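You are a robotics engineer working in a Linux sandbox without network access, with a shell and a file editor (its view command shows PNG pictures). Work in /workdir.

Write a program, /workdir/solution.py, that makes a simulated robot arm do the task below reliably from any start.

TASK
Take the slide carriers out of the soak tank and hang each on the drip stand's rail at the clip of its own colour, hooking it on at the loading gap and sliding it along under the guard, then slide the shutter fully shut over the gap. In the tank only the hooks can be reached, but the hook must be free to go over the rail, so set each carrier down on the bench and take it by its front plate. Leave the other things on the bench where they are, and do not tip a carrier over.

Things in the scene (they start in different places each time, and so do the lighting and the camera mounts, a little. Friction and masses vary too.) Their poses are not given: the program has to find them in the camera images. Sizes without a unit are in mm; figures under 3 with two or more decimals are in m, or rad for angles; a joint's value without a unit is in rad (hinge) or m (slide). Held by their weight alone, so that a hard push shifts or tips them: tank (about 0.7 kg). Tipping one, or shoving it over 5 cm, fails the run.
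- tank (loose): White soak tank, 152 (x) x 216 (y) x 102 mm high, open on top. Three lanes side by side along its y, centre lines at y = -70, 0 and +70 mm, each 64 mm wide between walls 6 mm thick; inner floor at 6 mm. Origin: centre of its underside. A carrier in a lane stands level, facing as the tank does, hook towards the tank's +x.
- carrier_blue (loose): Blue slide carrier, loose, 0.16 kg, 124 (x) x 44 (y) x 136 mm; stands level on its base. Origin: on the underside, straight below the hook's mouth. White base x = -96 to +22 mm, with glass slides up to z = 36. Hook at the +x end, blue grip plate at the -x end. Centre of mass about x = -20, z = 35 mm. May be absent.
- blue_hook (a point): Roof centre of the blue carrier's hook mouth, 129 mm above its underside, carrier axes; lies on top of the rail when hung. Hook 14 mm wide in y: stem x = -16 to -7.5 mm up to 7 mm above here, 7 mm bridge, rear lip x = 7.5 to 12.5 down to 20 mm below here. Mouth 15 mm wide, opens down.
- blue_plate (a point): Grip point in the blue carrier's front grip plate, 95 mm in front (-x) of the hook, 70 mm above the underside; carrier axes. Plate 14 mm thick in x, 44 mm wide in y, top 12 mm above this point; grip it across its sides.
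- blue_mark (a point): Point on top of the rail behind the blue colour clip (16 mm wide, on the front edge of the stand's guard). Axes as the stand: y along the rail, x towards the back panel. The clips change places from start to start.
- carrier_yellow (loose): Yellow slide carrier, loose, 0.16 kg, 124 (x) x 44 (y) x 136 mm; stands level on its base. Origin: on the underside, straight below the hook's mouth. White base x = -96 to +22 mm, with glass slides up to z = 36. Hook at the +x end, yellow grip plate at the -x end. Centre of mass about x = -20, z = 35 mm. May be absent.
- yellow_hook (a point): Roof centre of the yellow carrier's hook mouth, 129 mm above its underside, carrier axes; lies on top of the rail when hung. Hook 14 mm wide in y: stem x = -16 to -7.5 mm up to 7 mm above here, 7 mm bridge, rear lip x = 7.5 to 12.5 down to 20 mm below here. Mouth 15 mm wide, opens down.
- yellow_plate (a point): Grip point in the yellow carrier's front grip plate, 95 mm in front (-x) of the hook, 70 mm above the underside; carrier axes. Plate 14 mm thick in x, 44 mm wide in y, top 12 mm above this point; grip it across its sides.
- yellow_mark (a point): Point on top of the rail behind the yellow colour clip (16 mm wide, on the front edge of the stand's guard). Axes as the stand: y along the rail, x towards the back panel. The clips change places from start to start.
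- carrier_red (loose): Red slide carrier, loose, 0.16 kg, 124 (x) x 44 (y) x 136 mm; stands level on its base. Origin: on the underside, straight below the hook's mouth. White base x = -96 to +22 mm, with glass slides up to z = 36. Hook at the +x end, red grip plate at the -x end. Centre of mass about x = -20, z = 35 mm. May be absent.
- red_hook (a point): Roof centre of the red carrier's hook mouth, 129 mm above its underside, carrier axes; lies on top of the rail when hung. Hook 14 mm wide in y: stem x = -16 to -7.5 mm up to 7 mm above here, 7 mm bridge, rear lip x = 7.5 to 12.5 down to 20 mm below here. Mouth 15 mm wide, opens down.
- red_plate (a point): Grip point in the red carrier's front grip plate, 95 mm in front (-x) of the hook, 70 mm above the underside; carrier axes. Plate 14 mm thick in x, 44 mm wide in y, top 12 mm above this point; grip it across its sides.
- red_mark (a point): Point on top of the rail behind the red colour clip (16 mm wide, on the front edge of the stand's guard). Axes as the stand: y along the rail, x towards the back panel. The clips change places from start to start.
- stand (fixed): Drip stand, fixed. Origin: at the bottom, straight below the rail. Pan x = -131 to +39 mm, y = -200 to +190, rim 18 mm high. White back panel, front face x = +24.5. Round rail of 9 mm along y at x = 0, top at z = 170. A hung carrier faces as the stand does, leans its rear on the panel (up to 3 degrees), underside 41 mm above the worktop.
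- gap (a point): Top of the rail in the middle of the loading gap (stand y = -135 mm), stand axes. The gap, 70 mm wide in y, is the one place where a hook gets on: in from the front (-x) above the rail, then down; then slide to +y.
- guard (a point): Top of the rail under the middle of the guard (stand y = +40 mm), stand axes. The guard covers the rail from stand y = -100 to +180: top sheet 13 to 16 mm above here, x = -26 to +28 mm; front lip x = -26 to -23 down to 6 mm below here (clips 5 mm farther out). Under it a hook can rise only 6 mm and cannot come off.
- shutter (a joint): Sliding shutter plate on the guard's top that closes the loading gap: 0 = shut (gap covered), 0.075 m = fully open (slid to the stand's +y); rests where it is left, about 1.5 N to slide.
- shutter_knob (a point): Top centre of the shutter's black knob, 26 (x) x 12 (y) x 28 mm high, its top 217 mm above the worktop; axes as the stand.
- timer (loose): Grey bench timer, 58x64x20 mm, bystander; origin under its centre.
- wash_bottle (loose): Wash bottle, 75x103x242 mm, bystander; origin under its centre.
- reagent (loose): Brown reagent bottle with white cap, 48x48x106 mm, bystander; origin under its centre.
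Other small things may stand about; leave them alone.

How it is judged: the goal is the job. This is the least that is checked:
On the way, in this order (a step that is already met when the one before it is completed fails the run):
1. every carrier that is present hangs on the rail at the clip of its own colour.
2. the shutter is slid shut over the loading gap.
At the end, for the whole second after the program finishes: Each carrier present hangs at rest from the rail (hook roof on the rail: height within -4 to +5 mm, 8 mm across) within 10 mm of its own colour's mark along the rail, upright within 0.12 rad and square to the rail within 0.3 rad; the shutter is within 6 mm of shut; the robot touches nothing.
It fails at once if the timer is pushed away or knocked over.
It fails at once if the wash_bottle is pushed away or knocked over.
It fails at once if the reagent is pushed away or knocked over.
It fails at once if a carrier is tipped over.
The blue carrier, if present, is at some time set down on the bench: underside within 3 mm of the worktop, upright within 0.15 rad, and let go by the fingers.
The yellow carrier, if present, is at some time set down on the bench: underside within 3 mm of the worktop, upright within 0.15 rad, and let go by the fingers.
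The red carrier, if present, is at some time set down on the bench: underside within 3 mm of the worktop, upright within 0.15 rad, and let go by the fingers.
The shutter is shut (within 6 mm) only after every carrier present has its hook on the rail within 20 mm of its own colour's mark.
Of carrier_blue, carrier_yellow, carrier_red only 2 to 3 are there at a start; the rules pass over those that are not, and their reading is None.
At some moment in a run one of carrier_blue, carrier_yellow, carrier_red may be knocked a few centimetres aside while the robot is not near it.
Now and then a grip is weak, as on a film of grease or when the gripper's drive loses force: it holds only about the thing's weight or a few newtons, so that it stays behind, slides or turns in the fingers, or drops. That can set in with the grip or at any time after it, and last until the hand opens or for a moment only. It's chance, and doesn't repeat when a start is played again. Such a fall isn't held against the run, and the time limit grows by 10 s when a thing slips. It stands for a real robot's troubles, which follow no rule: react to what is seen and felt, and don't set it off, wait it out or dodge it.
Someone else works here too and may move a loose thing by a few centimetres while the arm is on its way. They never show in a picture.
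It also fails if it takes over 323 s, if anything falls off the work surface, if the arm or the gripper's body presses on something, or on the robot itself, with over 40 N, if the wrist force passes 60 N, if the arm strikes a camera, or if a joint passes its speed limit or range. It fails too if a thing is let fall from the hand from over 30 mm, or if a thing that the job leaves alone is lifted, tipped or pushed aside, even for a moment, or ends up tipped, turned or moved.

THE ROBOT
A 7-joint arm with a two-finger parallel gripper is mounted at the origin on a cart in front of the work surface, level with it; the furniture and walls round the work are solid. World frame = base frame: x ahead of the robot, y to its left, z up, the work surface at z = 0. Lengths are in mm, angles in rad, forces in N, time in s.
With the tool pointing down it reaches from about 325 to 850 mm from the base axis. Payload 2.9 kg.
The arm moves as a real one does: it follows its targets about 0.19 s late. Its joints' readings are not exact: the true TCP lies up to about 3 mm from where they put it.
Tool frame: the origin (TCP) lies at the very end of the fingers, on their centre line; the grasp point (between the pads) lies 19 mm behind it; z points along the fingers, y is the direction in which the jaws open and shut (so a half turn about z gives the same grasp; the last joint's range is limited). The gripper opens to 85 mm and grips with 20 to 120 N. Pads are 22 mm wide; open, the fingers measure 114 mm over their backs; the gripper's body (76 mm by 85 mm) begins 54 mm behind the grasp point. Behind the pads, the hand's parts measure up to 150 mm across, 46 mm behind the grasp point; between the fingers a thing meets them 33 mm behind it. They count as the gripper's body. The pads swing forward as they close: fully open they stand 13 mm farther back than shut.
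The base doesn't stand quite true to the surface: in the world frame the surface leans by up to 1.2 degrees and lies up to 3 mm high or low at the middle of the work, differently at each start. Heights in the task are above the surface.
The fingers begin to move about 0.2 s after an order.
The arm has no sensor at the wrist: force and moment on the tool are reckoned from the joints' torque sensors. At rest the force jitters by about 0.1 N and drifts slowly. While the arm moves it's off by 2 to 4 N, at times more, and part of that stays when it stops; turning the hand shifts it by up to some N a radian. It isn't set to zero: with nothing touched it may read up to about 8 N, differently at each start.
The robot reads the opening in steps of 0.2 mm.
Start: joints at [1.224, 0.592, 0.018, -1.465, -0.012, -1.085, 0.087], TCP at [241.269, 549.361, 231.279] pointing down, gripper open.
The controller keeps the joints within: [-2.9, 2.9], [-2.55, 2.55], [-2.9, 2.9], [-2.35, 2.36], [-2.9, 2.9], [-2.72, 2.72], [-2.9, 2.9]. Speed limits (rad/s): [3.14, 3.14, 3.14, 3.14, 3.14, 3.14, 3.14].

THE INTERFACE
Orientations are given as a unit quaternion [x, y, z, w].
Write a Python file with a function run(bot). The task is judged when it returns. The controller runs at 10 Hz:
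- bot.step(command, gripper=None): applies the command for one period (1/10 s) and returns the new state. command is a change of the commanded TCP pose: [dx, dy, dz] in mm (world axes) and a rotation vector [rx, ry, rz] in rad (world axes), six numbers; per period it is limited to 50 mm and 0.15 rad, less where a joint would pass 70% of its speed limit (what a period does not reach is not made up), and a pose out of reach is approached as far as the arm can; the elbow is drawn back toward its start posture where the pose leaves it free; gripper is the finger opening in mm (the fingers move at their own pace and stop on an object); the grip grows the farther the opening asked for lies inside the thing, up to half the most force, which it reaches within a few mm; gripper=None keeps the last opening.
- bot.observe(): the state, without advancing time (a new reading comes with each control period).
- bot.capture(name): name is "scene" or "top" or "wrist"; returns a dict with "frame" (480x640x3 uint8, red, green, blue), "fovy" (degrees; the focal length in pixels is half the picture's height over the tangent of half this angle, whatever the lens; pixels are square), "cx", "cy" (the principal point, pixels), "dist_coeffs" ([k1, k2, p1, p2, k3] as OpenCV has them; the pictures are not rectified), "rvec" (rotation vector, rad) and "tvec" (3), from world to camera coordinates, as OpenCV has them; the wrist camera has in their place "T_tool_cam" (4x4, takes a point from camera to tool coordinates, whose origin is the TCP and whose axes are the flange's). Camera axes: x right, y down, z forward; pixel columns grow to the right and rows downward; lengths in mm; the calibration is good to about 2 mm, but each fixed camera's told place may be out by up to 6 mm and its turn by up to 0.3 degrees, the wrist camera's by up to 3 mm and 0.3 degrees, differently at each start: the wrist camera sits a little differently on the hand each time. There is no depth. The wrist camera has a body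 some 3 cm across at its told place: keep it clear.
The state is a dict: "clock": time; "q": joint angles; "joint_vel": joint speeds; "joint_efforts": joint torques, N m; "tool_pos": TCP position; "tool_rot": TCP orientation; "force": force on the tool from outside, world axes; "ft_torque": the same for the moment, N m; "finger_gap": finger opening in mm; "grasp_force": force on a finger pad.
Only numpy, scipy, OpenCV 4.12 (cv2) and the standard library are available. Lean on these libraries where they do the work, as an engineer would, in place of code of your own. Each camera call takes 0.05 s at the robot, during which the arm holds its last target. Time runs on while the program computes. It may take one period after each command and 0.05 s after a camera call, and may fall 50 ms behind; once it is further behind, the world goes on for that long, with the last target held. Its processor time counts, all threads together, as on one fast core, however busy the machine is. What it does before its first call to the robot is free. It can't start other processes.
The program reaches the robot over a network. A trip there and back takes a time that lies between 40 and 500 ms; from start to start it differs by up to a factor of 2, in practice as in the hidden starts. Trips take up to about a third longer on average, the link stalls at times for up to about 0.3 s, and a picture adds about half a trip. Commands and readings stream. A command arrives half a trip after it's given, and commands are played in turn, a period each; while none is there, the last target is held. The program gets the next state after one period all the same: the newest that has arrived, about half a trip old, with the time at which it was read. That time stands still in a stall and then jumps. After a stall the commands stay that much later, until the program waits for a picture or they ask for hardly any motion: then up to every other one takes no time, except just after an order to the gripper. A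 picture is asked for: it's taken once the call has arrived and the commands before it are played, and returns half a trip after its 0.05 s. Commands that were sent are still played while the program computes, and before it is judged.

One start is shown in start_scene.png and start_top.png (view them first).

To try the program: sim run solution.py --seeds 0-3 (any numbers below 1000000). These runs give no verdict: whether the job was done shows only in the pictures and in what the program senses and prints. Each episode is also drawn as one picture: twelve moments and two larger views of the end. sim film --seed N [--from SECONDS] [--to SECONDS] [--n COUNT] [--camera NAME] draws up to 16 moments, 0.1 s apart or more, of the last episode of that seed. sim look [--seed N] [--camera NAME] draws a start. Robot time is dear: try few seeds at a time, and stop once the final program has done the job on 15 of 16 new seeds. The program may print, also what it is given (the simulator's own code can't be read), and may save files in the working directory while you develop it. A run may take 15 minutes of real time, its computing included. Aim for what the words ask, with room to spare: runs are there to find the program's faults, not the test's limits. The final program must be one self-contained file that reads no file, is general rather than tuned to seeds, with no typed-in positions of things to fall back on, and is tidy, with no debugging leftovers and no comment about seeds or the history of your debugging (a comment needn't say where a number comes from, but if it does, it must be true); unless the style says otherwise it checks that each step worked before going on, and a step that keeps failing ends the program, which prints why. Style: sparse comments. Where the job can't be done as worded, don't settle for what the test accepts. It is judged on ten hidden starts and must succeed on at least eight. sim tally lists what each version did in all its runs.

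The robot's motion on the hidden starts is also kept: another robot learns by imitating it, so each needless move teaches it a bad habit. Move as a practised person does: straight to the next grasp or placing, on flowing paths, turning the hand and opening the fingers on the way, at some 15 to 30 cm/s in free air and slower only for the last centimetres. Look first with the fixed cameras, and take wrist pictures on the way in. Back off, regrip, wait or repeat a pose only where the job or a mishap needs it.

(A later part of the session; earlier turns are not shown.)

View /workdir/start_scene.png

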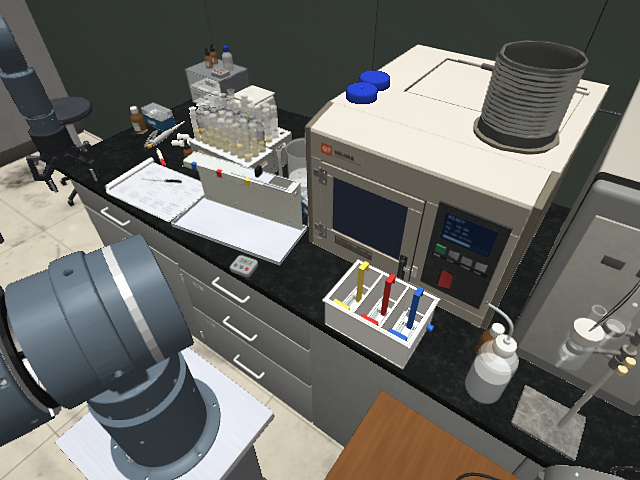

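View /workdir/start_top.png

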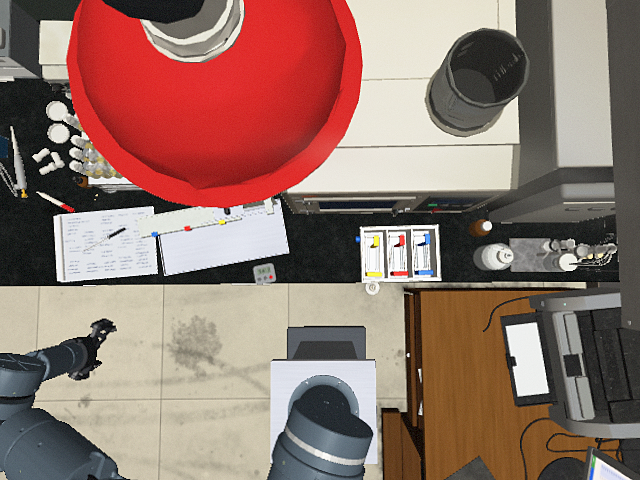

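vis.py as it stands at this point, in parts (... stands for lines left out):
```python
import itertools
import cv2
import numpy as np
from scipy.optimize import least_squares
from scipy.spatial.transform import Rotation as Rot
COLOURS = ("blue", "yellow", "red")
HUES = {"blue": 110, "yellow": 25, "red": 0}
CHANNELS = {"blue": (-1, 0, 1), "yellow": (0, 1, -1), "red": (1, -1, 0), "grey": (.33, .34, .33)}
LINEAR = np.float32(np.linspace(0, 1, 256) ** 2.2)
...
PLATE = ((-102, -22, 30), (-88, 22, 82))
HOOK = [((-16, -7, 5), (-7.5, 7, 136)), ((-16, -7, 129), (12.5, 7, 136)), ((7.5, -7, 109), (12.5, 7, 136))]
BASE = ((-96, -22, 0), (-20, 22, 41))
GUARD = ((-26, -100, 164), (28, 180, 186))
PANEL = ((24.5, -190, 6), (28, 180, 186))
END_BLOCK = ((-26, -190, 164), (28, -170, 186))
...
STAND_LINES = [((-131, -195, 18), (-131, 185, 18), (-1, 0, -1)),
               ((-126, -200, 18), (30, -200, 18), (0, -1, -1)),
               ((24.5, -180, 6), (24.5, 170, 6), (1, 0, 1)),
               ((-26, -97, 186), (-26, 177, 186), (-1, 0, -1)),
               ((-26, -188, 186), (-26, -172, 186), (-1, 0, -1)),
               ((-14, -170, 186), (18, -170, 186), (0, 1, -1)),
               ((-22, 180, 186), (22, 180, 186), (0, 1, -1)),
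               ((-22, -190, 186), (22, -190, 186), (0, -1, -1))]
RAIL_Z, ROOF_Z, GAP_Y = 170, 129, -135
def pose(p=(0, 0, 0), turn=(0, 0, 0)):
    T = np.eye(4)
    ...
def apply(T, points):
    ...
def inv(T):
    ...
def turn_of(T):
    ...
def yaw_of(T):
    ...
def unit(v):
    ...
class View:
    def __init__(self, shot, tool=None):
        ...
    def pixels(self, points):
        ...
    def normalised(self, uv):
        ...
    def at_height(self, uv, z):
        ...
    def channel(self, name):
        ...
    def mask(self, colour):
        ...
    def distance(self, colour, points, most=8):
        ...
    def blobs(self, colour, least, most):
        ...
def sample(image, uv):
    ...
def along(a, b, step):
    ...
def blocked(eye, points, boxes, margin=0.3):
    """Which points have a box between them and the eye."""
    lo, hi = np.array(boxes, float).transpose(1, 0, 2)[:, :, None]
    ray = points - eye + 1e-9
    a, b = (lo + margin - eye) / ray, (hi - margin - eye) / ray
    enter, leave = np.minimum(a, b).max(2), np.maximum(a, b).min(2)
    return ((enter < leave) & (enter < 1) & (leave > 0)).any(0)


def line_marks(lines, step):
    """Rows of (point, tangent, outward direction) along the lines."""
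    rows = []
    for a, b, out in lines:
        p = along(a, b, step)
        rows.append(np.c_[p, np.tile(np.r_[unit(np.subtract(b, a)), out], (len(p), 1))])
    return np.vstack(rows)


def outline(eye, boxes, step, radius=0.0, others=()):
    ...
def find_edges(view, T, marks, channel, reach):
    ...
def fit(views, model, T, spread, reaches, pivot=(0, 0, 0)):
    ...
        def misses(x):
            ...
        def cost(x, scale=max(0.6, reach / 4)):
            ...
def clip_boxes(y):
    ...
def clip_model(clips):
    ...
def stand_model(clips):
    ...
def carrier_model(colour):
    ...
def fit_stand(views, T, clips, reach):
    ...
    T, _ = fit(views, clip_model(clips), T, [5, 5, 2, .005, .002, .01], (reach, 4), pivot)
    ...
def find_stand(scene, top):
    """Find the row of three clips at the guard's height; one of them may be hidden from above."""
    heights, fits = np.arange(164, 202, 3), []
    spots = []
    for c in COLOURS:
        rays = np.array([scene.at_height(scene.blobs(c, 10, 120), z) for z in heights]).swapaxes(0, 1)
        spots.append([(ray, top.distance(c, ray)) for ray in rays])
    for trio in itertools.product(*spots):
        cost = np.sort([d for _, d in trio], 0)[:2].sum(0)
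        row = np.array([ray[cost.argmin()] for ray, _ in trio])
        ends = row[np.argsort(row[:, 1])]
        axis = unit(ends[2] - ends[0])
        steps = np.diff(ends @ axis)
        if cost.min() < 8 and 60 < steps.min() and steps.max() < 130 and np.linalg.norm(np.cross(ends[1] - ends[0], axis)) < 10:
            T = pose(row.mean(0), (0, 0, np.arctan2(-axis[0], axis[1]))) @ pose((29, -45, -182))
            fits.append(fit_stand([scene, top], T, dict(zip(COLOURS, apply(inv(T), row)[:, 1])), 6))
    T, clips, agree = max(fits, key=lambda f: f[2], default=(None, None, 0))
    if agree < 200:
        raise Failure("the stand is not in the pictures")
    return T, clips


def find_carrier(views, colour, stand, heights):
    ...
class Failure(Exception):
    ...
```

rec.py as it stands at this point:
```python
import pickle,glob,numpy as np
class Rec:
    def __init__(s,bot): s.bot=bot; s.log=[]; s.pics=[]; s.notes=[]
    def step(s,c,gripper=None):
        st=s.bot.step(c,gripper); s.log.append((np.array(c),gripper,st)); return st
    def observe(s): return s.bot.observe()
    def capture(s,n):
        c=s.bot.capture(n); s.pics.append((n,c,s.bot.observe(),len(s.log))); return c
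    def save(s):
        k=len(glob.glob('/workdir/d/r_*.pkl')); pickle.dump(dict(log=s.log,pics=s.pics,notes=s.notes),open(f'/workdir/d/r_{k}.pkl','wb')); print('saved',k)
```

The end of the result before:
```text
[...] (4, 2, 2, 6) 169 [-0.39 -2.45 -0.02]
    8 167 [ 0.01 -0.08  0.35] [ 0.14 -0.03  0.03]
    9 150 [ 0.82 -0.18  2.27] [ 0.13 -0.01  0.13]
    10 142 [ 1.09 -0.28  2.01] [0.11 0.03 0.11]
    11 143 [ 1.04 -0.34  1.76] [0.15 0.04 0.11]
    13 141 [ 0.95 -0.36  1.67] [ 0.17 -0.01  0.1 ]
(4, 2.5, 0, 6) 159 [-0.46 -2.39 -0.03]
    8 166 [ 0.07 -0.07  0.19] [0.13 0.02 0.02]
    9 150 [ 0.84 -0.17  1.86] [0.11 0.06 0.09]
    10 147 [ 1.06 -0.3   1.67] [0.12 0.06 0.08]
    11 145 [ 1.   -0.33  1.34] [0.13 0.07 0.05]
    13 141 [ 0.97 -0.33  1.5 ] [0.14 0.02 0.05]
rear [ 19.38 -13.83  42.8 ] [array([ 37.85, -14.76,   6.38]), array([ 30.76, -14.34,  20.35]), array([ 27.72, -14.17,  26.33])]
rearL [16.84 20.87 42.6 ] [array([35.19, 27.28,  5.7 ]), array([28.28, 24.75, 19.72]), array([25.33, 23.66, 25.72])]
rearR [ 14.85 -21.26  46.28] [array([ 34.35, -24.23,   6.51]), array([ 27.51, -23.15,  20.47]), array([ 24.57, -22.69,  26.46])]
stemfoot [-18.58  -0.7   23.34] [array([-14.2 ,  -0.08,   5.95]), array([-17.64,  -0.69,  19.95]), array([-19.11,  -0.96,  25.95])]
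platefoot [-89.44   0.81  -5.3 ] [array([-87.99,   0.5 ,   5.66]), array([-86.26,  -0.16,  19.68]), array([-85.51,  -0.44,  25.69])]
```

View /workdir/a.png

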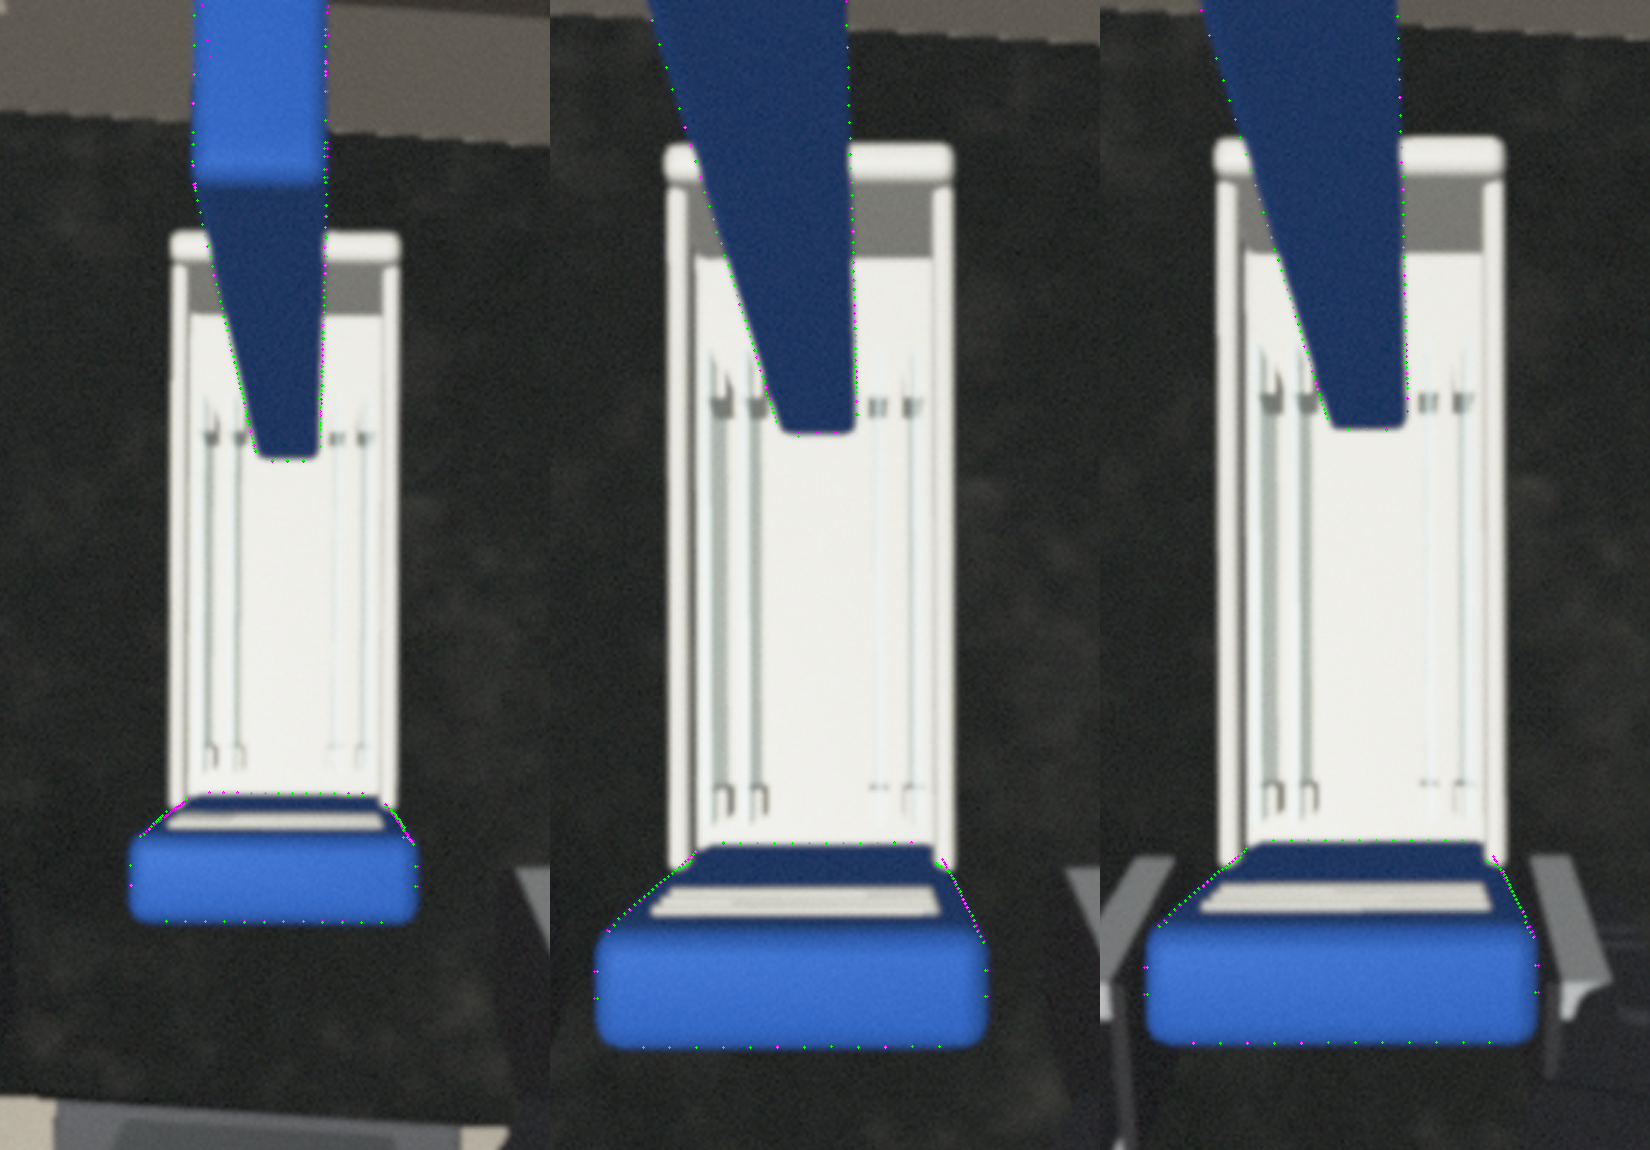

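```bash
cd /workdir; cat > solution.py <<'E'
"""Hang the slide carriers on the drip stand at their own clips, then shut the shutter. Units: mm, rad, N, s."""
import itertools
from collections import namedtuple

import cv2
import numpy as np
from scipy.optimize import least_squares
from scipy.spatial.transform import Rotation as Rot

COLOURS = ("blue", "yellow", "red")
HUES = {"blue": 110, "yellow": 25, "red": 0}
CHANNELS = {"blue": (-1, 0, 1), "yellow": (0, 1, -1), "red": (1, -1, 0), "grey": (.33, .34, .33)}
LINEAR = np.float32(np.linspace(0, 1, 256) ** 2.2)

# Shapes in each thing's own frame. A box is (low corner, high corner); a line is (end, end, darker side).
PLATE = [((-102, -22, 4), (-88, 22, 82))]
HOOK = [((-16, -7, 6), (-7.5, 7, 136)), ((-16, -7, 129), (12.5, 7, 136)), ((7.5, -7, 109), (12.5, 7, 136))]
BASE_END = [((22, -19, 35), (22, 19, 35), (1, 0, 0))]
STAND_BOXES = [((-26, -100, 164), (28, 180, 186)), ((24.5, -190, 6), (28, 180, 186)),
               ((-26, -190, 164), (28, -170, 186))]
STAND_LINES = [((-131, -195, 18), (-131, 185, 18), (-1, 0, -1)), ((-126, -200, 18), (30, -200, 18), (0, -1, -1)),
               ((24.5, -180, 6), (24.5, 170, 6), (1, 0, 1)), ((-26, -97, 186), (-26, 177, 186), (-1, 0, -1)),
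               ((-26, -188, 186), (-26, -172, 186), (-1, 0, -1)), ((-14, -170, 186), (18, -170, 186), (0, 1, -1)),
               ((-22, 180, 186), (22, 180, 186), (0, 1, -1)), ((-22, -190, 186), (22, -190, 186), (0, -1, -1))]
FLOOR_Z, HUNG_Z, GAP_Y, TANK_TOP, CARRIER_TOP = 6, 41, -135, 102, 136
KNOB_X, KNOB_SHUT_Y, SHUTTER_TRAVEL = 3, -137, 75

START_TCP = (241.269, 549.361, 231.279)
SHOULDER, WRIST_TO_TCP, LEAST_REACH = (0, 0, 371), 359, 352
PERIOD, ACCEL, TURN_ARM = 0.1, 450.0, 300.0
FAST, BRISK, SLOW = 260, 150, 70
FORCE_LIMIT, TRIES = 20, 5

Grip = namedtuple("Grip", "point tilt width opening")
HOOK_GRIP = Grip((-11, 0, 122), 0.44, 14, 34)
PLATE_GRIP = Grip((-95, 0, 68), 0.26, 44, 62)
KNOB_GRIP = Grip((0, 0, 216), 0.35, 12, 30)
Fit = namedtuple("Fit", "pose agree share slides")


class Failure(Exception):
    """The job cannot go on."""


class Mishap(Exception):
    """A step went wrong and can be tried again."""


# ---------------------------------------------------------------- geometry

def pose(p=(0, 0, 0), turn=(0, 0, 0)):
    T = np.eye(4)
    T[:3, :3], T[:3, 3] = cv2.Rodrigues(np.array(turn, float))[0], p
    return T


def apply(T, points):
    return np.asarray(points, float) @ T[:3, :3].T + T[:3, 3]


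def inv(T):
    return np.linalg.inv(T)


def turn_of(T):
    return Rot.from_matrix(T[:3, :3]).as_rotvec()


def yaw_of(T):
    return np.arctan2(-T[0, 1], T[1, 1])


def unit(v):
    return v / np.maximum(np.linalg.norm(v, axis=-1, keepdims=True), 1e-9)


def along(a, b, step):
    n = max(2, int(np.linalg.norm(np.subtract(b, a)) / step))
    return np.asarray(a, float) + np.outer((np.arange(n) + 0.5) / n, np.subtract(b, a))


def raised(T, dz):
    return pose((0, 0, dz)) @ T


def hand_pose(point, tilt):
    """Tool pose with its grasp point at `point`, the jaws along y and the hand leaning back by `tilt`."""
    return pose(point, (0, -tilt, 0)) @ pose(turn=(np.pi, 0, 0)) @ pose((0, 0, 19))


def backed(tool, distance):
    return tool @ pose((0, 0, -distance))


def reachable(tool):
    return np.linalg.norm(apply(tool, (0, 0, -WRIST_TO_TCP)) - SHOULDER) > LEAST_REACH


# ---------------------------------------------------------------- vision

class View:
    def __init__(self, shot, tool=None, mount=np.eye(4)):
        self.rgb, self.tool, self.cache = shot["frame"], tool, {}
        self.size = np.array(self.rgb.shape[1::-1])
        self.f = self.size[1] / 2 / np.tan(np.radians(shot["fovy"]) / 2)
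        self.K = np.array([[self.f, 0, shot["cx"]], [0, self.f, shot["cy"]], [0, 0, 1]])
        self.dist = np.asarray(shot["dist_coeffs"], float)
        if tool is None:
            self.told = pose(np.ravel(shot["tvec"]), np.ravel(shot["rvec"]))
        else:
            self.told = inv(tool @ np.asarray(shot["T_tool_cam"]))
        self.mount = mount

    @property
    def to_cam(self):
        return self.mount @ self.told

    @property
    def eye(self):
        return inv(self.to_cam)[:3, 3]

    def pixels(self, points):
        p = apply(self.to_cam, points).reshape(-1, 3)
        p[:, 2] = np.maximum(p[:, 2], 0.6 * np.hypot(p[:, 0], p[:, 1]))
        return cv2.projectPoints(p, np.zeros(3), np.zeros(3), self.K, self.dist)[0].reshape(-1, 2)

    def normalised(self, uv):
        return cv2.undistortPoints(np.asarray(uv, float).reshape(-1, 1, 2), self.K, self.dist).reshape(-1, 2)

    def at_height(self, uv, z, frame=np.eye(4)):
        """Where the pixels' rays meet the plane at height z, in `frame`."""
        T, n = inv(self.to_cam @ frame), self.normalised(uv)
        rays = np.c_[n, np.ones(len(n))] @ T[:3, :3].T
        return T[:3, 3] + rays * ((z - T[2, 3]) / rays[:, 2:])

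    def lookup(self, image, points):
        u, v = self.pixels(points).round().astype(int).clip(0, self.size - 1).T
        return image[v, u].reshape(np.shape(points)[:-1])

    def cached(self, key, make):
        if key not in self.cache:
            self.cache[key] = make()
        return self.cache[key]

    def channel(self, name):
        light = self.cached("light", lambda: cv2.LUT(self.rgb, LINEAR))
        return self.cached(name, lambda: cv2.transform(light, np.float32([CHANNELS[name]])))

    def mask(self, colour):
        h, s, v = self.cached("hsv", lambda: cv2.split(cv2.cvtColor(self.rgb, cv2.COLOR_RGB2HSV)))
        near = np.uint8(np.abs((np.arange(256) - HUES[colour] + 90) % 180 - 90) <= 9)
        return self.cached((colour, "mask"), lambda: cv2.LUT(h, near) & (s > 115) & (v > 50))

    def distance(self, colour, points):
        """Pixels from each point to the nearest patch of the colour, at most 8."""
        image = self.cached((colour, "far"), lambda: cv2.distanceTransform(1 - self.mask(colour), cv2.DIST_L2, 3))
        return np.minimum(self.lookup(image, points), 8)

    def blobs(self, colour, least, most):
        _, _, stats, centres = cv2.connectedComponentsWithStats(self.mask(colour))
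        area = stats[1:, cv2.CC_STAT_AREA]
        return centres[1:][(area >= least) & (area <= most)]


def blocked(eye, points, boxes, margin=0.3):
    """Which points have a box between them and the eye."""
    lo, hi = np.array(boxes, float).transpose(1, 0, 2)[:, :, None]
    ray = points - eye + 1e-9
    a, b = (lo + margin - eye) / ray, (hi - margin - eye) / ray
    enter, leave = np.minimum(a, b).max(2), np.maximum(a, b).min(2)
    return ((enter < leave) & (enter < 1) & (leave > 0)).any(0)


def line_marks(lines, step):
    """Rows of (point, tangent, outward direction) along the lines."""
    rows = []
    for a, b, out in lines:
        p = along(a, b, step)
        rows.append(np.c_[p, np.tile(np.r_[unit(np.subtract(b, a)), out], (len(p), 1))])
    return np.vstack(rows)


def outline(eye, boxes, step, radius=0.0, others=()):
    """Marks on the visible silhouette of a group of boxes with rounded edges."""
    lines, cores = [], np.array(boxes, float) + [[radius], [-radius]]
    for box, (i, j), si, sj in itertools.product(cores, ((0, 1), (0, 2), (1, 2)), (0, 1), (0, 1)):
        if ((eye[i] > box[si, i]) == si) != ((eye[j] > box[sj, j]) == sj):
            ends, out = box.copy(), np.zeros(3)
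            ends[:, i], ends[:, j] = box[si, i], box[sj, j]
            out[i], out[j] = 2 * si - 1, 2 * sj - 1
            lines.append((*ends, out))
    marks = line_marks(lines, step)
    side = unit(np.cross(marks[:, 3:6], marks[:, :3] - eye))
    marks[:, 6:] = side * np.sign((side * marks[:, 6:]).sum(1))[:, None]
    marks[:, :3] += radius * marks[:, 6:]
    inner = blocked(eye, eye + 3 * (marks[:, :3] + 0.5 * marks[:, 6:] - eye), cores, -0.3 * radius)
    return marks[~inner & ~blocked(eye, marks[:, :3], [*cores, *others])]


def find_edges(view, T, marks, channel, reach):
    """Which marks have an edge within `reach` pixels, where it is, and its normal."""
    p = marks[:, :3]
    uv, ahead, outside = view.pixels(apply(T, [p, p + marks[:, 3:6], p + marks[:, 6:]])).reshape(3, -1, 2)
    normal = unit((ahead - uv)[:, ::-1] * (1, -1))
    normal *= np.sign((normal * (outside - uv)).sum(1))[:, None]
    offsets = np.arange(-reach - 3, reach + 3.1, 0.5)
    line = np.float32(uv[:, None] + offsets[:, None] * normal[:, None])
    profile = cv2.remap(view.channel(channel), line, None, cv2.INTER_LINEAR)
    fall = profile[:, :-4] - profile[:, 4:]
    score = fall[:, 4:-4] * (1 - 0.3 * np.abs(offsets[6:-6]) / reach)
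    score *= fall[:, 4:-4] > 0.008 + 0.12 * profile[:, 2:-10]
    score *= (fall[:, 4:-4] >= fall[:, 3:-5]) & (fall[:, 4:-4] >= fall[:, 5:-3])
    if channel in COLOURS:
        inside = cv2.remap(view.mask(channel), line, None, cv2.INTER_NEAREST)
        score *= (inside[:, 1:-11] | inside[:, 3:-9]) * (1 - inside[:, 12:])
    window = score.argmax(1)[:, None] + 4 + np.arange(-3, 4)
    peak = np.take_along_axis(fall, window, 1)
    weight = np.maximum(peak - 0.4 * peak[:, 3:4], 1e-9)
    found = uv + normal * ((weight * offsets[2:-2][window]).sum(1) / weight.sum(1))[:, None]
    good = (score.max(1) > 0) & ((found > 4) & (found < view.size - 5)).all(1)
    return good, found[good], normal[good]


def fit(views, model, T, spread, reaches, pivot, slide=0.0, twist=0.0):
    """Refine pose T on the edges that model(eye) lists.

    `spread` is how far each of the pose's six freedoms may be out. `slide` lets each coloured part move along y,
    and `twist` lets the camera turn on its mount.
    """
    spread = np.r_[spread, [slide] * 3, [twist] * 3]
    free, x, centre, mounts = spread > 0, np.zeros(12), pose(pivot), [v.mount for v in views]
    start, back, result = T @ centre, inv(centre), Fit(T, 0, 0.0, np.zeros(3))
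    for reach in reaches:
        seen, total = [], 0
        for view, mount in zip(views, mounts):
            for channel, marks in model(apply(inv(result.pose), view.eye)):
                if len(marks):
                    slides = np.outer([channel == c for c in COLOURS], (0, 1, 0))
                    moved = result.pose @ pose(x[6:9] @ slides)
                    good, uv, normal = find_edges(view, moved, marks, channel, reach)
                    total += len(marks)
                    if good.any():
                        seen.append((view.f, mount @ view.told, marks[good, :3], slides, view.normalised(uv), normal))
        if not seen:
            return result._replace(agree=0, share=0.0)

        def misses(z):
            x[free] = z * spread[free]
            turn, body, out = pose(turn=x[9:]), start @ pose(x[:3], x[3:6]) @ back, []
            for f, to_cam, p, slides, target, normal in seen:
                q = apply(turn @ to_cam @ body, p + x[6:9] @ slides)
                out.append(f * ((q[:, :2] / q[:, 2:] - target) * normal).sum(1))
            return np.concatenate(out)

        def cost(z, scale=max(0.6, reach / 4)):
            r = misses(z)
            return np.r_[np.sign(r) * scale * np.sqrt(np.log1p((r / scale) ** 2)), z - 1]

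        # The unknowns are solved about 1, where the solver's relative step sizes behave.
        z = least_squares(lambda z: np.r_[cost(z - 1)[:-len(z)], z - 1], 1 + x[free] / spread[free],
                          method="lm", ftol=1e-3, max_nfev=100).x - 1
        agree = int((np.abs(misses(z)) < 1.3).sum())
        result = Fit(start @ pose(x[:3], x[3:6]) @ back, agree, agree / total, x[6:9].copy())
        for view, mount in zip(views, mounts):
            view.mount = pose(turn=x[9:]) @ mount
    return result


def carrier_model(colour, base=False):
    end = [("grey", line_marks(BASE_END, 2))] if base else []
    return lambda eye: end + [(colour, np.vstack([outline(eye, PLATE, 3, 3, HOOK), outline(eye, HOOK, 3, 1.5, PLATE)]))]


def clip_model(clips):
    shapes = {c: [((-31, y - 8, 168.3), (-29, y + 8, 189)), ((-31, y - 8, 187), (-19.7, y + 8, 189))]
              for c, y in clips.items()}
    return lambda eye: [(c, outline(eye, boxes, 2)) for c, boxes in shapes.items()]


def stand_model(clips):
    marks, coloured = line_marks(STAND_LINES, 5), clip_model(clips)
    solids = STAND_BOXES + [((-32, y - 11, 166), (-19, y + 11, 190)) for y in clips.values()]
    return lambda eye: coloured(eye) + [("grey", marks[~blocked(eye, marks[:, :3], solids)])]


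def fit_stand(views, T, clips, reach, twist=0.0):
    pivot = (-26, 40, 186)
    T = fit(views, clip_model(clips), T, [5, 5, 3, .005, .002, .01], (reach, 5), pivot).pose
    found = fit(views, stand_model(clips), T, [5, 5, 5, .015, .015, .02], (7, 4, 2), pivot, 4, twist)
    return found, {c: clips[c] + d for c, d in zip(COLOURS, found.slides)}


def find_stand(scene, top):
    """Find the row of three clips at the guard's height; one of them may be hidden from above."""
    spots, fits = [], []
    for c in COLOURS:
        blobs = scene.blobs(c, 10, 120)
        if not len(blobs):
            raise Failure(f"the {c} clip is not in the picture")
        rays = np.array([scene.at_height(blobs, z) for z in range(164, 202, 3)]).swapaxes(0, 1)
        spots.append(list(zip(rays, top.distance(c, rays))))
    for trio in itertools.product(*spots):
        cost = np.sort([d for _, d in trio], 0)[:2].sum(0)
        if cost.min() > 8:
            continue
        row = np.array([ray[cost.argmin()] for ray, _ in trio])
        first, middle, last = row[np.argsort(row[:, 1])]
        axis = unit(last - first)
        steps = np.array([middle - first, last - middle]) @ axis
        if 60 < steps.min() and steps.max() < 130 and np.linalg.norm(np.cross(middle - first, axis)) < 10:
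            T = pose(row.mean(0), (0, 0, np.arctan2(-axis[0], axis[1]))) @ pose((29, -45, -182))
            fits.append(fit_stand([scene, top], T, dict(zip(COLOURS, apply(inv(T), row)[:, 1])), 6))
    found, clips = max(fits, key=lambda f: f[0].agree, default=(None, None))
    if found is None or found.agree < 150:
        raise Failure("the stand is not in the pictures")
    return found.pose, clips


def search_carrier(views, colour, frame, heights, yaws, near=None, within=np.inf):
    """The upright pose in `frame` that best covers the colour in all views, or None."""
    on = np.array([(x, y, 135) for x in (-14, -2, 10.5) for y in (-5, 5)] + [(-12, 0, 110)]
                  + [(-95, y, 81) for y in (-18, -6, 6, 18)])
    off = np.array([(17, 0, 135), (-2, 12, 135), (-2, -12, 135), (-95, 29, 81), (-95, -29, 81)])
    v, u = np.nonzero(cv2.erode(views[0].mask(colour), np.ones((2, 2))))
    if not len(u):
        return None
    seeds = []
    for z, anchor in itertools.product(heights, ((-2, 0, 135), (-95, 0, 81))):
        p = views[0].at_height(np.c_[u, v], z + anchor[2], frame)
        if near is not None:
            p = p[np.linalg.norm(p[:, :2] - apply(inv(frame) @ near, anchor)[:2], axis=1) < within]
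        p = p[np.unique((p[:, :2] // 4) @ (1, 4096), return_index=True)[1]]
        seeds += [(q, anchor) for q in p[::len(p) // 100 + 1]]
    if not seeds:
        return None
    spot, anchor = np.array(seeds).swapaxes(0, 1)
    turns = Rot.from_euler("z", np.reshape(yaws, (-1, 1))).as_matrix()
    points = spot[:, None] + np.einsum("tij,snj->tsni", turns, np.vstack([on, off]) - anchor[:, None])
    far = sum(view.distance(colour, apply(frame, points)) for view in views) / len(views)
    cost = far[..., :len(on)].mean(-1) + 2 * (far[..., len(on):] == 0).mean(-1)
    t, s = np.unravel_index(cost.argmin(), cost.shape)
    return frame @ pose(spot[s], (0, 0, yaws[t])) @ pose(-anchor[s]), cost[t, s]


def find_in_tank(scene, top, colour):
    """A carrier's pose from the fixed cameras at the start, or None if it is absent."""
    body = np.vstack([along((-95, -18, 80), (-95, 18, 80), 7), along((-12, 0, 134), (10, 0, 134), 7),
                      along((-12, 0, 90), (-12, 0, 130), 13)])
    blobs = top.blobs(colour, 15, 400)
    if not len(blobs):
        return None
    guesses = [pose((x, y, FLOOR_Z), (0, 0, yaw)) @ pose((95, 0, 0))
               for x, y, _ in top.at_height(blobs, FLOOR_Z + 78) for yaw in np.arange(-0.8, 0.8, 0.06)]
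    points = np.array([apply(T, body) for T in guesses])
    cost = scene.distance(colour, points).mean(1) + top.distance(colour, points).mean(1)
    if cost.min() > 6:
        return None
    return fit([scene, top], carrier_model(colour), guesses[cost.argmin()], [6, 6, 3, 0, 0, .06], (5, 3),
               (-50, 0, 100)).pose


def find_free_spot(top, start, end):
    """The clearest place for a carrier on the bare bench between two points, seen from above."""
    xs, ys = np.arange(start[0] - 200, end[0] + 150, 2.0), np.arange(start[1], end[1], 4.0)
    grid = np.dstack([*np.meshgrid(xs, ys, indexing="ij"), np.zeros((len(xs), len(ys)))])
    picture = cv2.medianBlur(top.rgb, 3).astype(float)
    between = top.lookup(picture.max(2), along(start, end, 4) * (1, 1, 0))
    bare = top.lookup(picture.max(2), grid) < np.percentile(between, 25) + 28
    room = cv2.distanceTransform(np.pad(np.uint8(bare), 1), cv2.DIST_L2, 5)[1:-1, 1:-1]
    room = cv2.erode(room, np.ones((63, 1)), anchor=(0, 51), borderValue=0)  # over the carrier's length
    tool = hand_pose(PLATE_GRIP.point, PLATE_GRIP.tilt)
    wrist = grid + apply(tool, (0, 0, -WRIST_TO_TCP)) - SHOULDER
    room[np.linalg.norm(wrist, axis=2) < LEAST_REACH] = 0
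    if room.max() < 9:
        raise Failure("there is no free place on the bench")
    return grid[room > room.max() - 1.5].mean(0)


def find_knob(view, stand):
    """The shutter knob's y on the stand: where its shape covers most black."""
    ys = np.arange(KNOB_SHUT_Y - 10, KNOB_SHUT_Y + SHUTTER_TRAVEL + 10, 0.5)
    face = np.array([(KNOB_X - 13, y, z) for y in np.arange(-5.5, 6) for z in (194, 198, 202, 206)])
    grey = view.lookup(view.channel("grey"), apply(stand, face + ys[:, None, None] * (0, 1, 0))).mean(1)
    if grey.min() > 0.25 * np.median(grey):
        raise Mishap("the shutter's knob is not in the picture")
    return ys[grey < grey.min() + 0.1 * (np.median(grey) - grey.min())].mean()


# ---------------------------------------------------------------- motion

def plan(start, legs):
    """Poses, a period apart, along legs of (pose, speed, radius of the corner at its end)."""
    nodes = np.array([np.r_[T[:3, 3], TURN_ARM * turn_of(T @ inv(start))] for T in [start] + [leg[0] for leg in legs]])
    points, limits = [nodes[0]], [0.0]

    def add(new, speed):
        points.extend(new)
        limits.extend([speed] * len(new))

    for i, (_, speed, radius) in enumerate(legs[:-1], 1):
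        back, ahead = points[-1] - nodes[i], nodes[i + 1] - nodes[i]
        r = min(radius, np.linalg.norm(back), 0.6 * np.linalg.norm(ahead))
        a, b = nodes[i] + r * unit(back), nodes[i] + r * unit(ahead)
        add(along(points[-1], a, 1), speed)
        u = np.linspace(0, 1, int(2 * r) + 3)[:, None]
        bend = max(np.linalg.norm(unit(back) + unit(ahead)), 1e-3)
        add((1 - u) ** 2 * a + 2 * u * (1 - u) * nodes[i] + u ** 2 * b,
            min(max(speed, legs[i][1]), np.sqrt(2 * ACCEL * max(r, 1) / bend)))
    add([*along(points[-1], nodes[-1], 1), nodes[-1]], legs[-1][1])
    points, v = np.array(points), np.array(limits)
    ds = np.linalg.norm(np.diff(points, axis=0), axis=1) + 1e-9
    v[-1] = 0
    for i in range(len(ds)):
        v[i + 1] = min(v[i + 1], np.sqrt(v[i] ** 2 + 2 * ACCEL * ds[i]))
    for i in reversed(range(len(ds))):
        v[i] = min(v[i], np.sqrt(v[i + 1] ** 2 + 2 * ACCEL * ds[i]))
    t = np.r_[0, np.cumsum(2 * ds / (v[1:] + v[:-1]))]
    times = np.linspace(0, t[-1], int(np.ceil(t[-1] / PERIOD)) + 1)
    path = np.array([np.interp(times, t, column) for column in points.T]).T
    path = np.pad(path, ((0, 2), (0, 0)), "edge")
    path = 0.25 * path[:-2] + 0.5 * path[1:-1] + 0.25 * path[2:]
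    return [pose(p[:3], p[3:] / TURN_ARM) @ pose(-start[:3, 3]) @ start for p in path]


class Arm:
    def __init__(self, bot):
        self.bot, self.state = bot, bot.observe()
        self.target = pose(START_TCP, (0, 0, yaw_of(self.tool) + np.pi)) @ pose(turn=(np.pi, 0, 0))
        self.rest_force, self.mount, self.holding = self.state["force"], np.eye(4), None

    @property
    def tool(self):
        return pose(self.state["tool_pos"], Rot.from_quat(self.state["tool_rot"]).as_rotvec())

    @property
    def push(self):
        return self.state["force"] - self.rest_force

    def send(self, T, opening=None):
        self.state = self.bot.step(np.r_[T[:3, 3] - self.target[:3, 3], turn_of(T @ inv(self.target))], opening)
        self.target = T

    def hold(self, periods, opening=None):
        for _ in range(periods):
            self.send(self.target, opening)

    def move(self, *legs, opening=None, limit=FORCE_LIMIT):
        path = plan(self.target, legs)
        for i, T in enumerate(path):
            self.send(T, opening)
            if np.linalg.norm(self.push) > limit:
                self.give_way()
                raise Mishap("the hand met an obstacle")
            if self.holding and self.state["finger_gap"] < self.holding.width - 5:
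                if path[i + 1:]:
                    self.send(path[i + 1])
                raise Mishap("it slipped out of the fingers")

    def give_way(self):
        """Take the target back to where the hand was stopped."""
        goal = pose(1.5 * unit(self.push)) @ self.tool
        while (distance := np.linalg.norm(goal[:3, 3] - self.target[:3, 3])) > 0.01:
            self.send(pose((goal[:3, 3] - self.target[:3, 3]) * min(1, 35 / distance)) @ self.target)

    def look(self, free=True):
        """A wrist picture once the arm has caught up; `free` says that the hand touches nothing."""
        self.hold(3)
        shot = self.bot.capture("wrist")
        self.state = self.bot.observe()
        if free:
            self.rest_force = self.state["force"]
        return View(shot, self.tool, self.mount)

    def close(self, grip):
        for _ in range(20):
            self.hold(1, max(0, grip.width - 14))
            if self.state["grasp_force"] > 25 or self.state["finger_gap"] < grip.width - 5:
                break
        if abs(self.state["finger_gap"] - grip.width) > 4 or self.state["grasp_force"] < 25:
            raise Mishap("the fingers got no firm grip")
        self.holding = grip

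    def release(self, opening):
        self.holding = None
        self.hold(4, opening)


# ---------------------------------------------------------------- the job

class Job:
    def __init__(self, bot):
        self.bot = bot
        scene, top = (View(bot.capture(name)) for name in ("scene", "top"))
        self.stand, self.clips = find_stand(scene, top)
        found = {c: find_in_tank(scene, top, c) for c in COLOURS}
        self.at = {c: T for c, T in found.items() if T is not None}
        if len(self.at) < 2:
            raise Failure("fewer than two carriers are in the pictures")
        nearest = max(self.at.values(), key=lambda T: T[1, 3])
        spot = find_free_spot(top, nearest[:3, 3], apply(self.stand, (-60, GAP_Y, 0)))
        self.arm, self.hung, self.side = Arm(bot), [], 0.0
        self.measure_stand(top)
        self.spot = self.levelled(pose(spot), 0)
        self.at = {c: self.levelled(T, FLOOR_Z) for c, T in self.at.items()}

    def levelled(self, T, z):
        """T set upright at height z above the worktop, which is the stand's base plane."""
        local = inv(self.stand) @ T
        return self.stand @ pose((*local[:2, 3], z), (0, 0, yaw_of(local)))

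    def on_rail(self, y, dx=0, dz=0):
        return self.stand @ pose((dx, y, HUNG_Z + dz))

    def measure_stand(self, top):
        """Two wrist pictures, taken in passing, give the rail's line whatever the camera's twist."""
        views = []
        for y in (110, -90):
            self.arm.move((self.stand @ hand_pose((-165, y, 270), 0.44), FAST, 0))
            views.append(self.arm.look())
        found, self.clips = fit_stand(views, self.stand, self.clips, 24, twist=0.004)
        if found.agree < 250:
            raise Failure("the stand does not match the wrist pictures")
        self.stand, self.arm.mount = found.pose, views[0].mount
        seen = fit([top], stand_model(self.clips), self.stand, [6, 6, 0, 0, 0, .005], (6, 3), (-26, 40, 186)).pose
        self.top_mount = top.told @ seen @ inv(self.stand) @ inv(top.told)
        NOTE("stand", self.stand, found.agree, self.clips, np.degrees(turn_of(self.arm.mount)))

    def sight(self, view, c):
        """The pose of a standing carrier near where it is expected."""
        local = inv(self.stand) @ self.at[c]
        guess = search_carrier([view], c, self.stand, [local[2, 3]], yaw_of(local) + np.arange(-.4, .41, .1), self.at[c], 70)
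        found = guess and fit([view], carrier_model(c), guess[0], [8, 8, 0, 0, 0, .1], (10, 5, 3), (-30, 0, 110))
        NOTE("sight", inv(self.at[c]) @ found.pose, c, found.agree, found.share, guess[1])
        if not found or found.agree < 35:
            raise Mishap("it is not where it was")
        return found.pose

    def take(self, c, grip, *via):
        """Look at the carrier on the way in and grip it; returns its pose in the tool's frame."""
        arm, hand = self.arm, hand_pose(grip.point, grip.tilt)
        clear = 55 if grip is HOOK_GRIP else 48
        arm.move(*via, (backed(self.at[c] @ hand, clear), FAST, 0), opening=grip.opening)
        self.at[c] = self.sight(arm.look(), c)
        tool = self.at[c] @ hand
        arm.move((backed(tool, clear - 14), BRISK, 8), (tool, SLOW, 0))
        arm.close(grip)
        return inv(arm.tool) @ self.at[c]

    def in_hand(self, view, c, held):
        """The held carrier's pose in the tool's frame, and how far it has slipped from `held`."""
        grip = self.arm.holding
        found = fit([view], carrier_model(c, grip is HOOK_GRIP), view.tool @ held, [4, 3, 4, .01, .05, .02],
                    (16, 8, 4, 3), grip.point)
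        now = inv(view.tool) @ found.pose
        ends = np.array([(-95, 0, 0), (0, 0, 129)])
        slip = np.linalg.norm((apply(inv(held) @ now, ends) - ends)[:, ::2], axis=1).max()
        NOTE("hand", inv(held) @ now, c, found.agree, slip, self.arm.push, self.arm.state["grasp_force"])
        return now, slip

    def bring_to_bench(self, c, *via):
        arm = self.arm
        held = self.take(c, HOOK_GRIP, *via)
        y = self.at[c][1, 3]
        passed = any(y + 30 < T[1, 3] < self.spot[1, 3] for o, T in self.at.items() if o != c and o not in self.hung)
        height = (FLOOR_Z + CARRIER_TOP if passed else TANK_TOP) + 40
        arm.move((self.levelled(self.at[c], height) @ inv(held), 200, 35),
                 (raised(self.spot, height) @ inv(held), FAST, 60), (raised(self.spot, 35) @ inv(held), 200, 0))
        self.at[c] = self.spot
        now, slip = self.in_hand(arm.look(), c, held)
        arm.move((raised(self.spot, 12) @ inv(held), BRISK, 5), (raised(self.spot, 0.7) @ inv(held), 45, 0))
        arm.hold(1)
        arm.release(PLATE_GRIP.opening)

    def hang(self, c):
        arm = self.arm
        held = self.take(c, PLATE_GRIP)
        arm.move((raised(arm.target, 18), BRISK, 0))
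        now, slip = self.in_hand(arm.look(), c, held)
        self.side = now[1, 3] - 0
        hand = inv(held)
        arm.move((self.on_rail(GAP_Y - 45, -55, 22) @ hand, FAST, 30), (self.on_rail(GAP_Y, -38, 27) @ hand, BRISK, 0))
        now, slip = self.in_hand(arm.look(), c, held)
        self.side = apply(now, PLATE_GRIP.point)[1]
        arm.move((self.on_rail(GAP_Y, 0, 27) @ hand, SLOW, 4), (self.on_rail(GAP_Y, 0, 2) @ hand, 45, 0))
        now, slip = self.in_hand(arm.look(False), c, held)
        y = self.clips[c] + apply(inv(held) @ now, PLATE_GRIP.point)[1] * -1
        arm.move((self.on_rail(-85, 0, 2) @ hand, 100, 10), (self.on_rail(y - 15, 0, 2) @ hand, BRISK, 5),
                 (self.on_rail(y, 0, 1) @ hand, 50, 0))
        arm.hold(2)
        arm.release(PLATE_GRIP.opening)
        self.at[c] = self.on_rail(self.clips[c])
        self.hung.append(c)

    def clear_of_stand(self):
        return backed(self.arm.target, 85), 200, 45

    def inspect(self, *via):
        self.arm.move(*via, (self.stand @ hand_pose((-125, 0, 265), 0.35), FAST, 0), opening=PLATE_GRIP.opening)
        view = self.arm.look()
        for c in self.hung:
            found = fit([view], carrier_model(c), self.at[c], [2, 8, 1, .02, .02, .05], (12, 5, 3), (0, 0, 129))
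            NOTE("hung", inv(self.on_rail(self.clips[c])) @ found.pose, c, found.agree)
        knob = find_knob(view, self.stand)
        NOTE("knob", None, knob, self.side)
        return knob

    def shut(self, knob):
        arm, hand = self.arm, hand_pose(KNOB_GRIP.point, KNOB_GRIP.tilt)
        at = lambda y: self.stand @ pose((KNOB_X, y + self.side, 0)) @ hand
        arm.move((backed(at(knob), 45), FAST, 20), (at(knob), SLOW, 0), opening=KNOB_GRIP.opening)
        arm.close(KNOB_GRIP)
        arm.move((at(KNOB_SHUT_Y + 12), BRISK, 5), (at(KNOB_SHUT_Y + 1), 25, 0))
        EXPERIMENT(self)
        arm.release(KNOB_GRIP.opening)

    def work(self):
        via = []
        for c in sorted(self.at, key=self.clips.get, reverse=True):
            self.bring_to_bench(c, *via)
            self.hang(c)
            via = [self.clear_of_stand()]
        self.shut(self.inspect(*via))
        self.inspect((backed(self.arm.target, 45), BRISK, 20))


def NOTE(*a):
    pass


def EXPERIMENT(job):
    pass


def run(bot):
    try:
        Job(bot).work()
    except (Failure, Mishap) as reason:
        print(f"Stopped: {reason}.")
E
cat > dev.py <<'E'
import sys; sys.path.insert(0,'/workdir')
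import numpy as np, solution as S
from rec import Rec
np.set_printoptions(precision=2,suppress=True,linewidth=170)
def fmt(a):
    if isinstance(a,dict): return {k:round(float(v),1) for k,v in a.items()}
    return round(float(a),2) if isinstance(a,(float,np.floating)) else a
def run(bot):
    bot=Rec(bot)
    def note(tag,T,*a): print(f"{bot.observe()['clock']:.1f} p{len(bot.pics)-1}",tag,*(() if T is None else (T[:3,3],np.degrees(S.turn_of(T)))),*map(fmt,a))
    def exp(job):
        a=job.arm; a.hold(6); f0=a.state['force']
        for i in range(16):
            a.send(S.pose(job.stand[:3,1]*-.4)@a.target); f=job.stand[:3,:3].T@(a.state['force']-f0)
            print('  ',(S.inv(job.stand)@a.tool)[1,3]-job.side,f)
            if f[1]>7: break
        a.give_way()
    S.NOTE=note; S.EXPERIMENT=exp
    try: S.run(bot)
    finally: bot.save()
E
cat > t6.py <<'E'
import solution as S, pickle, time, numpy as np
from solution import *
np.set_printoptions(precision=2,suppress=True,linewidth=170)
def load(k):
    o=pickle.load(open(f'd/r_{k}.pkl','rb'))
    return o,[View(c,pose(s['tool_pos'],Rot.from_quat(s['tool_rot']).as_rotvec()) if n=='wrist' else None) for n,c,s,_ in o['pics']]
def draw(v,model,T,k=2):
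    im=cv2.resize(v.rgb,None,fx=k,fy=k,interpolation=cv2.INTER_CUBIC)
    for ch,m in model(apply(inv(T),v.eye)):
        for u in v.pixels(apply(T,m[:,:3])): cv2.circle(im,tuple(((u+.5)*k-.5).round().astype(int)),1,(255,0,255),-1)
        for u in find_edges(v,T,m,ch,3)[1]: cv2.circle(im,tuple(((u+.5)*k-.5).round().astype(int)),1,(0,255,0),-1)
    return im
if __name__=='__main__':
    o,V=load(0); t=time.process_time(); St,cl=find_stand(*V[:2]); print(St[:3,3],cl,time.process_time()-t)
    at={c:find_in_tank(*V[:2],c) for c in COLOURS}; print({c:T[:3,3] for c,T in at.items()},time.process_time()-t)
    print(find_free_spot(V[1],at['blue'][:3,3],apply(St,(-60,-135,0))),time.process_time()-t)
    f,cl=fit_stand([V[2]],St,cl,24); print(f,cl,time.process_time()-t); print(find_knob(V[2],f.pose)); t=time.process_time()
    g=search_carrier([V[3]],'blue',f.pose,[6],np.arange(-.6,.21,.1),at['blue'],70); print(g,time.process_time()-t)
    print(plan(pose((0,0,0)),[(pose((0,0,30)),100,0)])[-1])
    s=pickle.load(open('d/start_0.pkl','rb'))['s']
    class B: observe=lambda self:s
    a=Arm(B()); print(a.target,a.tool)
E
python3 t6.py
```

```text
[572.63 333.54   4.25] {'blue': np.float64(142.72623948118806), 'yellow': np.float64(44.679018266251084), 'red': np.float64(-45.80453000216342)} 0.11082926500000001
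{'blue': array([ 503.65, -197.59,    1.21]), 'yellow': array([ 503.59, -338.24,   -1.  ]), 'red': array([ 499.52, -268.8 ,    0.38])} 0.176099974
[535.93 -16.58   0.  ] 0.225990162
Fit(pose=array([[  0.98,  -0.18,   0.  , 566.82],
       [  0.18,   0.98,  -0.02, 328.38],
       [ -0.  ,   0.02,   1.  ,   6.36],
       [  0.  ,   0.  ,   0.  ,   1.  ]]), agree=380, share=0.9429280397022333, slides=array([-0.87,  0.25,  1.3 ])) {'blue': np.float64(141.85455735208689), 'yellow': np.float64(44.93127290284788), 'red': np.float64(-44.50124658646002)} 0.2748064990000001
Traceback (most recent call last):
  File "/workdir/t6.py", line 17, in <module>
    f,cl=fit_stand([V[2]],St,cl,24); print(f,cl,time.process_time()-t); print(find_knob(V[2],f.pose)); t=time.process_time()
                                                                              ~~~~~~~~~^^^^^^^^^^^^^
  File "/workdir/solution.py", line 385, in find_knob
    raise Mishap("the shutter's knob is not in the picture")
solution.Mishap: the shutter's knob is not in the picture
```

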